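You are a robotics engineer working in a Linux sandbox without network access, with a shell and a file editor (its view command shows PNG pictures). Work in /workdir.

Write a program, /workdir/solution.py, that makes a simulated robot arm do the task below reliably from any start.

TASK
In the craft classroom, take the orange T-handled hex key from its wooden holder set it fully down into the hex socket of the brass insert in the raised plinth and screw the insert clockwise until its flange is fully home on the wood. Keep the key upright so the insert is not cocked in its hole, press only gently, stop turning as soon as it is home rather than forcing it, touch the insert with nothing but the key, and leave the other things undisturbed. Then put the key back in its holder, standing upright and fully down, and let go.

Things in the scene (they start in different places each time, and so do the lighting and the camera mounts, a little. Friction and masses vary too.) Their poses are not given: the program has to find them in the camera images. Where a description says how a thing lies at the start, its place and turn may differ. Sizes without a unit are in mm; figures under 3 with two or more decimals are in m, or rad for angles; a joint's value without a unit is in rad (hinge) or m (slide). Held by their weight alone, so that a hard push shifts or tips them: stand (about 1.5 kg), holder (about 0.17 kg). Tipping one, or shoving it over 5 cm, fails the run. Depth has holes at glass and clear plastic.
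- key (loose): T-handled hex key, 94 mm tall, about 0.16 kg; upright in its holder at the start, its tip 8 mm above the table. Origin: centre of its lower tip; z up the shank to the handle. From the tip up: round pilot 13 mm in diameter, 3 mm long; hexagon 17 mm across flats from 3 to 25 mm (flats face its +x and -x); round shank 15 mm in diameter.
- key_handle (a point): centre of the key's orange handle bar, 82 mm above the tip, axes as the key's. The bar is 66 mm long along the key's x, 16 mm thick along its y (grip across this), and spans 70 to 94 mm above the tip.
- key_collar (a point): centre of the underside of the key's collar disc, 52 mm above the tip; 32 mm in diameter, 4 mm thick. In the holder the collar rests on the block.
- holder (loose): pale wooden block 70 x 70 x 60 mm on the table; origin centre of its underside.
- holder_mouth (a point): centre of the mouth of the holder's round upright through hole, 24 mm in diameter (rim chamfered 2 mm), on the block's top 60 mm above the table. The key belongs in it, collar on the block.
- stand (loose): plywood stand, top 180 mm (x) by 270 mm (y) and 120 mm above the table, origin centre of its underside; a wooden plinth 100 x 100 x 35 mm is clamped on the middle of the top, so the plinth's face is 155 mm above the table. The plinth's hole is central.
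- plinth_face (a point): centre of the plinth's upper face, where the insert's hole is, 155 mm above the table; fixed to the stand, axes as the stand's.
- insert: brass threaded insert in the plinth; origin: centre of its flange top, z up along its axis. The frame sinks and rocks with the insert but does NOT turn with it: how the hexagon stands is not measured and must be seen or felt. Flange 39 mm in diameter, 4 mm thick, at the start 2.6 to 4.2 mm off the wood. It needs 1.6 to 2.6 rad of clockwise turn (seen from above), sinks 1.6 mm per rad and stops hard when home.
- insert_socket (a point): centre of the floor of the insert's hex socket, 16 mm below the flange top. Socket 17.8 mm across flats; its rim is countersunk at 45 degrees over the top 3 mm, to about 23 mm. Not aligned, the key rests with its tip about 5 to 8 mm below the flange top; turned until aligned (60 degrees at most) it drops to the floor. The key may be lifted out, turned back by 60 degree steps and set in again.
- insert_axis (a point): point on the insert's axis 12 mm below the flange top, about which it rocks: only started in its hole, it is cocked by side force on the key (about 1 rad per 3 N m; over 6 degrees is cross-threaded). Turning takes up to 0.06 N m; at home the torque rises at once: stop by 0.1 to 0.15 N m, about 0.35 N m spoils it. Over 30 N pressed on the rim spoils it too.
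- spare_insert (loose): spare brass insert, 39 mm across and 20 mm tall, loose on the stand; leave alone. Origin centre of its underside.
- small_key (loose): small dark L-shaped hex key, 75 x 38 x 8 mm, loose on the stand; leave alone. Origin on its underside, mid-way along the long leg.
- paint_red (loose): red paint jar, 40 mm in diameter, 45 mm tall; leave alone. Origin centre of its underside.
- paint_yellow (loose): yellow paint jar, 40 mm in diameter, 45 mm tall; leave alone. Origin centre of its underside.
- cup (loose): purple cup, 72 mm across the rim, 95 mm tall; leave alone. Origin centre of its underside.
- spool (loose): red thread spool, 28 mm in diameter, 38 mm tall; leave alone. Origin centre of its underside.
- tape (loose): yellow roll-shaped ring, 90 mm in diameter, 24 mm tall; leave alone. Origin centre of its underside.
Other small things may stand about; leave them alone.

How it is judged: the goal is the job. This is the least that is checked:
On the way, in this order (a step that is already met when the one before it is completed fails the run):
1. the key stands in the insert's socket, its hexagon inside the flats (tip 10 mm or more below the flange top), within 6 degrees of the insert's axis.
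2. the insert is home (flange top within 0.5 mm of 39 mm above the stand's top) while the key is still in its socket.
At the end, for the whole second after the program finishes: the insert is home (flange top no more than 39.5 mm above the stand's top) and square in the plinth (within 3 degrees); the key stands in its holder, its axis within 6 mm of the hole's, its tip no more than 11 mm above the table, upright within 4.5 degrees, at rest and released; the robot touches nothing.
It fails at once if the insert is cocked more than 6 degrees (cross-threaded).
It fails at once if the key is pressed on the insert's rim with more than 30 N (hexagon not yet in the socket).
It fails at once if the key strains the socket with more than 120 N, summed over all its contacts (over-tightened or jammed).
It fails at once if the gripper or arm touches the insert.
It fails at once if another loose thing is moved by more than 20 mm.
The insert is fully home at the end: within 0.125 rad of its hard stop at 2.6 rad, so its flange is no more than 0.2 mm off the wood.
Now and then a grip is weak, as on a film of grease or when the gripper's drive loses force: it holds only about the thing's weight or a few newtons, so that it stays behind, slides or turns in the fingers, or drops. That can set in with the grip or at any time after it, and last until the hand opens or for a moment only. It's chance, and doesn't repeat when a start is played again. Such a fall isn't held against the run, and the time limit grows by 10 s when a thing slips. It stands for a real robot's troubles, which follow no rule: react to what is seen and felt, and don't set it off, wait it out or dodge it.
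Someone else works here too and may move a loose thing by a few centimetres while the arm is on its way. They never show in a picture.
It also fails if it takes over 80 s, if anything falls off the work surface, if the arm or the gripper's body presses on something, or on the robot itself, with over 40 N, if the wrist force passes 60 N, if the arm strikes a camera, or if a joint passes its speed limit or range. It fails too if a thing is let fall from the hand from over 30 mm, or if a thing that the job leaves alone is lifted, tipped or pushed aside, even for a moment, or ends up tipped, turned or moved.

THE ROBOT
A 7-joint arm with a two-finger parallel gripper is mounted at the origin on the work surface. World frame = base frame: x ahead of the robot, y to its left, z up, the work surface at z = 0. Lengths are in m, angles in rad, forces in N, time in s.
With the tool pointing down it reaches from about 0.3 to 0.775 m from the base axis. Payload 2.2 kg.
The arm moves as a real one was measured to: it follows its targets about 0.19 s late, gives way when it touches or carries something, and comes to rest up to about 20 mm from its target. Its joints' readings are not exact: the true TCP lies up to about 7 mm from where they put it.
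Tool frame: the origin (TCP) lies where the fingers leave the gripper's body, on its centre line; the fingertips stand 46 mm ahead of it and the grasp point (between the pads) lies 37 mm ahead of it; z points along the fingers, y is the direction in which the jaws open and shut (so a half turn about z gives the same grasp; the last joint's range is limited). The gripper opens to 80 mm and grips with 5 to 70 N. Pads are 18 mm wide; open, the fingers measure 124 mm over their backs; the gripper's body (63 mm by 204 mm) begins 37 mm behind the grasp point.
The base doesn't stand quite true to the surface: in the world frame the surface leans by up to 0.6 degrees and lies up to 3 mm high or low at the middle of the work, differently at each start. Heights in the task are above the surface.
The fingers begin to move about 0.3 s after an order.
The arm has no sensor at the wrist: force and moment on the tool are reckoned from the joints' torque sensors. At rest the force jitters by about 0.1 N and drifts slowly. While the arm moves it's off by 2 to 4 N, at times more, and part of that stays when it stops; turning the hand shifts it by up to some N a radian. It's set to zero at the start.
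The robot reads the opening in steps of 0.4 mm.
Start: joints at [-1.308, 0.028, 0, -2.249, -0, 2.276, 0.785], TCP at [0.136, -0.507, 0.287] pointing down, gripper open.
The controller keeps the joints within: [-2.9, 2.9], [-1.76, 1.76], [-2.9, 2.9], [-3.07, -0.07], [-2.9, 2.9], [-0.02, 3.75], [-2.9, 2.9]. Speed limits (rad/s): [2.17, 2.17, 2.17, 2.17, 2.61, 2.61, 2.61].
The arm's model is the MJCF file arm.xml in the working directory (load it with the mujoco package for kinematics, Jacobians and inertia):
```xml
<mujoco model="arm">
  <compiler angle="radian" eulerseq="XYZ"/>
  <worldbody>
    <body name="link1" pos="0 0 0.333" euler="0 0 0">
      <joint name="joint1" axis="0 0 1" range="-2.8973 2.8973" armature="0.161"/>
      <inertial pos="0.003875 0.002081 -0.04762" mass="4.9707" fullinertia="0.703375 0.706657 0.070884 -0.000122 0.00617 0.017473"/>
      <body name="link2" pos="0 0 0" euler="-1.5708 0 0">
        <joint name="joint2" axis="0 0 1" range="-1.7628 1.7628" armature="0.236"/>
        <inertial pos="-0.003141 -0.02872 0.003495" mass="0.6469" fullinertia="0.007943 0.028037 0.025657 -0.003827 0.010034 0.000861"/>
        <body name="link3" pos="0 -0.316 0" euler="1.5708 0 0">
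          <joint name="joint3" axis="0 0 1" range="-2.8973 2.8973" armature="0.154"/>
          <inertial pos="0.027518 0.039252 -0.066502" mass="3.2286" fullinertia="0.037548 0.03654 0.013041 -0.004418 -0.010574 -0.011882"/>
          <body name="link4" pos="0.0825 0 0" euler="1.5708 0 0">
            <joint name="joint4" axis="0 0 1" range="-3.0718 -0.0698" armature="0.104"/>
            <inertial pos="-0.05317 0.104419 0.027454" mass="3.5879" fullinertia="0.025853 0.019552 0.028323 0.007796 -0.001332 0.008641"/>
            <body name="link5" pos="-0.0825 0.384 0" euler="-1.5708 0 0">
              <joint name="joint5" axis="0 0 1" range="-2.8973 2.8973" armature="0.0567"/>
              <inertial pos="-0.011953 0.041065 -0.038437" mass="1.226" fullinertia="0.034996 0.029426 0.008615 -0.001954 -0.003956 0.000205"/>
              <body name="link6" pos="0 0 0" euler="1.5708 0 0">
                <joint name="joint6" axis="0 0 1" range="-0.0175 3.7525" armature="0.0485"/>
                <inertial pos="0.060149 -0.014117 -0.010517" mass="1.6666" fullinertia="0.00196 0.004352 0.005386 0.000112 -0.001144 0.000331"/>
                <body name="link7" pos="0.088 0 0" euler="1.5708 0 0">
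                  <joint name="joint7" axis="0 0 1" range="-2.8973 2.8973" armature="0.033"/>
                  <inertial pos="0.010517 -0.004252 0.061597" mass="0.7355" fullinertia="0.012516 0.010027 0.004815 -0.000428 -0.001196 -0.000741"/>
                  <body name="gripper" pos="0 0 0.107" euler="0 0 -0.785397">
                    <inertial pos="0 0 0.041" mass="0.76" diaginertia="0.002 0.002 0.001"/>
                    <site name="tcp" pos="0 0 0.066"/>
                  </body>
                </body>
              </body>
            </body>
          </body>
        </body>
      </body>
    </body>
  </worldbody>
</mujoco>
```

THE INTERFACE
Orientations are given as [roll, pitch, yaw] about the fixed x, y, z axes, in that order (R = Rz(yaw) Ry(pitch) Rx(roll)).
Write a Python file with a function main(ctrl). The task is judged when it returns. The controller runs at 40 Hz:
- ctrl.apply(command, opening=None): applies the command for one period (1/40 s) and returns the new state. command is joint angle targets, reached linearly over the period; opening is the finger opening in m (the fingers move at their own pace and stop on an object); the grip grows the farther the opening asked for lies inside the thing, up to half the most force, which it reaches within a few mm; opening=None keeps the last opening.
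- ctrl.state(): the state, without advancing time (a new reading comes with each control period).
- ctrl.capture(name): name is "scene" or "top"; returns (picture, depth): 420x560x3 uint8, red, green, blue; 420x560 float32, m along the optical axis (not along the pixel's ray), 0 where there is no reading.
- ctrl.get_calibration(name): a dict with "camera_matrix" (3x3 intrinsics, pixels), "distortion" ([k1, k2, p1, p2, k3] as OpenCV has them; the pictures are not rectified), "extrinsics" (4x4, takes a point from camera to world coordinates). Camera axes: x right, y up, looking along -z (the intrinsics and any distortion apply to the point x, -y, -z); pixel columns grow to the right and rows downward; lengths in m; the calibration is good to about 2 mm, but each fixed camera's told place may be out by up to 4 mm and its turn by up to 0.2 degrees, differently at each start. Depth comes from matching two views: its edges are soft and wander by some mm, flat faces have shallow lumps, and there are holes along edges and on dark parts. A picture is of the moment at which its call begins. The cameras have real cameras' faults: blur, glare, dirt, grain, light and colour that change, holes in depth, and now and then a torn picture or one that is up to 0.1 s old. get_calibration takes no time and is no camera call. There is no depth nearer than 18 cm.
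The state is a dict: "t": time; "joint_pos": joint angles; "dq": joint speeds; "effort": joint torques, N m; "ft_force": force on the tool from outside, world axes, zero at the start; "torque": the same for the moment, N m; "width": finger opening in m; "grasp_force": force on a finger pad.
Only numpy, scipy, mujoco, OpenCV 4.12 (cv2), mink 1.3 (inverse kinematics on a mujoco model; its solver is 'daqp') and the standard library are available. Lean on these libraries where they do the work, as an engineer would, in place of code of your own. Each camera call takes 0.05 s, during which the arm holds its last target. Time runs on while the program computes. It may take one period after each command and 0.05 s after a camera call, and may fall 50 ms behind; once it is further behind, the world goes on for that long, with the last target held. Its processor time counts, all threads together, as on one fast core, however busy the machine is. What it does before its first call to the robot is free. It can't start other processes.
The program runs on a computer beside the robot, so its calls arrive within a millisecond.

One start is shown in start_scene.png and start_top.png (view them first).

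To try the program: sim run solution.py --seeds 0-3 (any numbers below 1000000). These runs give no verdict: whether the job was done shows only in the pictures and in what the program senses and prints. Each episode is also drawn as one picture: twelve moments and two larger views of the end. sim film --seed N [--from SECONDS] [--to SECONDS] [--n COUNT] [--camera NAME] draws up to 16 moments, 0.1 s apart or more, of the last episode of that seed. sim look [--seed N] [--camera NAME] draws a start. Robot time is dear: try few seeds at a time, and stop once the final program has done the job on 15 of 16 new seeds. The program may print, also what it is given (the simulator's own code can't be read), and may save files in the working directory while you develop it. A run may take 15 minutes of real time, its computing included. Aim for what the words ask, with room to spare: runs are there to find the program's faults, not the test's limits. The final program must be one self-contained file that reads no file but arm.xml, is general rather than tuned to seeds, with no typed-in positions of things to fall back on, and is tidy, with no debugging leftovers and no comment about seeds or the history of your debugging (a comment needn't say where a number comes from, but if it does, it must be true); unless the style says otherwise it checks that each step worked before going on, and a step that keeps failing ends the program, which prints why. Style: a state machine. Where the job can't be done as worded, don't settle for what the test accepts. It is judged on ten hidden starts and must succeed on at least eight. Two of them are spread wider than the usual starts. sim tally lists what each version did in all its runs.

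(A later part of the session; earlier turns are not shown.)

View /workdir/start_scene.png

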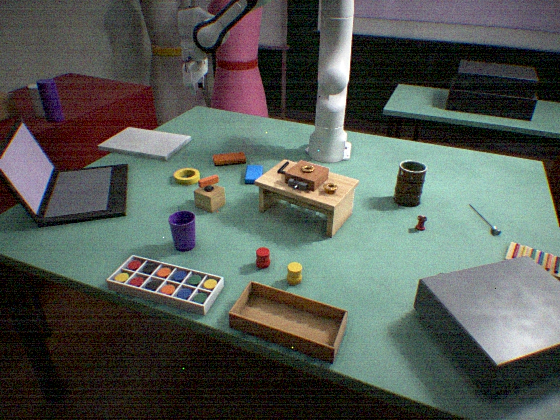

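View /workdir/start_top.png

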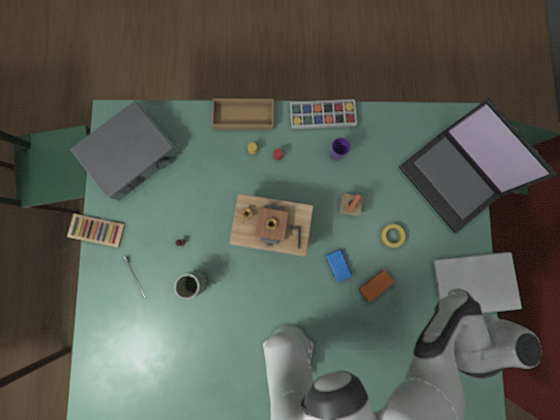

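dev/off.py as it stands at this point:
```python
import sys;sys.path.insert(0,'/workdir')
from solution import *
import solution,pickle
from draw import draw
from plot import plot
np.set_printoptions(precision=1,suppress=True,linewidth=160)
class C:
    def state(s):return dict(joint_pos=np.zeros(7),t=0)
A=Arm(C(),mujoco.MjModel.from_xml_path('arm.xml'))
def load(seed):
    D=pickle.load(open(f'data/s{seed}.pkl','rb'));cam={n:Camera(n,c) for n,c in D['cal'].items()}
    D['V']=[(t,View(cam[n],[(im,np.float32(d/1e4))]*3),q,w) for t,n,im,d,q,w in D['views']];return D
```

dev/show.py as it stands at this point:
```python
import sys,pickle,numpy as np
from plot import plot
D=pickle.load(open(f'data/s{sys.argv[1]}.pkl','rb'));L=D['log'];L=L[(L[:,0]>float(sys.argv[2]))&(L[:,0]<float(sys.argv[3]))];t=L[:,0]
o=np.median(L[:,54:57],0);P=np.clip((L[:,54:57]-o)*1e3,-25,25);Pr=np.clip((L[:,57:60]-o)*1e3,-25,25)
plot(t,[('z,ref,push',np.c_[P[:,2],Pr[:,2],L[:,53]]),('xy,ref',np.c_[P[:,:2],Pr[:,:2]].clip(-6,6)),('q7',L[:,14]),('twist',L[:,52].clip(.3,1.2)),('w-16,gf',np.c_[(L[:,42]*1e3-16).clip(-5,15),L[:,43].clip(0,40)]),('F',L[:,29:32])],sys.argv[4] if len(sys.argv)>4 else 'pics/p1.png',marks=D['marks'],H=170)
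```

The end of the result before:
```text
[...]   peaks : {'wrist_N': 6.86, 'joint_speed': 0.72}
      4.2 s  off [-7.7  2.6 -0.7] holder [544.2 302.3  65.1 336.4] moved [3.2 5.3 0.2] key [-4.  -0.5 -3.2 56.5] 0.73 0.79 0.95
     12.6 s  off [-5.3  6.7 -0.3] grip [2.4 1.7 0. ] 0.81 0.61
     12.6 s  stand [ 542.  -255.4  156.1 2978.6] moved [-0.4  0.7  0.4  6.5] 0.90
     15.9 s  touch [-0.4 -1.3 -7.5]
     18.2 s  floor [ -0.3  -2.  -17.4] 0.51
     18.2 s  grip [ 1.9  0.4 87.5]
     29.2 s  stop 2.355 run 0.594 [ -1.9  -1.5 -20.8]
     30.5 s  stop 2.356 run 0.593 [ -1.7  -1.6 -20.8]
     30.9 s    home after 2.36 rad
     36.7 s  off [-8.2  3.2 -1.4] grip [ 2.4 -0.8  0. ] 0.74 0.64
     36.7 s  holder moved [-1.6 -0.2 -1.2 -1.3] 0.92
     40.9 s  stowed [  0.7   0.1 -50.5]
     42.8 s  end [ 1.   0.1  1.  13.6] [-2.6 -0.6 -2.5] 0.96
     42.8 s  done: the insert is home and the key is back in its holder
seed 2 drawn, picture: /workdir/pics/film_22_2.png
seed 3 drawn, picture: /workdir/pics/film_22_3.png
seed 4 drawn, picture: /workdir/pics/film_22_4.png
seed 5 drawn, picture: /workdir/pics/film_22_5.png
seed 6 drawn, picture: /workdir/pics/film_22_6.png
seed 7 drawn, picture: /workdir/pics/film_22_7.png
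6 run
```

```bash
cd /workdir; cat > dev/a10.py <<'E'
from off import *
rows=[]
for seed in(4,2):
    D=load(seed);row=[];k=HeightMap(D['V'][0][1]).stowed_key();pl=D['V'][1][1].table();g=np.r_[k[:2],pl@[*k[:2],1]+.06,0]
    for i in(2,6,7,8):
        V=D['V'][i][1];cam=V.camera;y,s=locate(V,HOLDER,g,.07,.8);print(seed,i,y*1e3,s);it=[(Sight(cam,HOLDER,*upright(y)),*upright(y))]
        if i==2:
            o=[(HOLDER,*upright(y))];z,_=locate(V,KEY,np.r_[y[:3]-.052*UP,k[2]],0,.55,o,.006);it.append((Sight(cam,KEY,*upright(z),o),*upright(z)))
        row.append(draw(V,it,y[:3],26,30,8))
    rows.append(np.hstack(row))
cv2.imwrite('pics/p2.png',np.vstack(rows))
E
python dev/a10.py; python dev/show.py 4 14 42
```

View /workdir/pics/p2.png

View /workdir/pics/p1.png

```text
4 2 [ 636.3 -215.9   66.3 -146.1] 0.6541081528139271
4 6 [ 635.5 -216.8   64.9 -140. ] 0.7175099576720071
4 7 [ 635.3 -217.    64.8 -138.3] 0.7216960447851953
4 8 [ 632.1 -212.9   66.3 -147.7] 0.6831109377335504
2 2 [ 431.1 -109.    56.3 -472.4] 0.8668660334209135
2 6 [ 431.3 -109.1   55.5 -469.6] 0.9532962162155074
2 7 [ 430.8 -109.4   55.  -469.6] 0.9467701846573409
2 8 [ 431.6 -109.1   55.8 -468.7] 0.8802526690974493
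```

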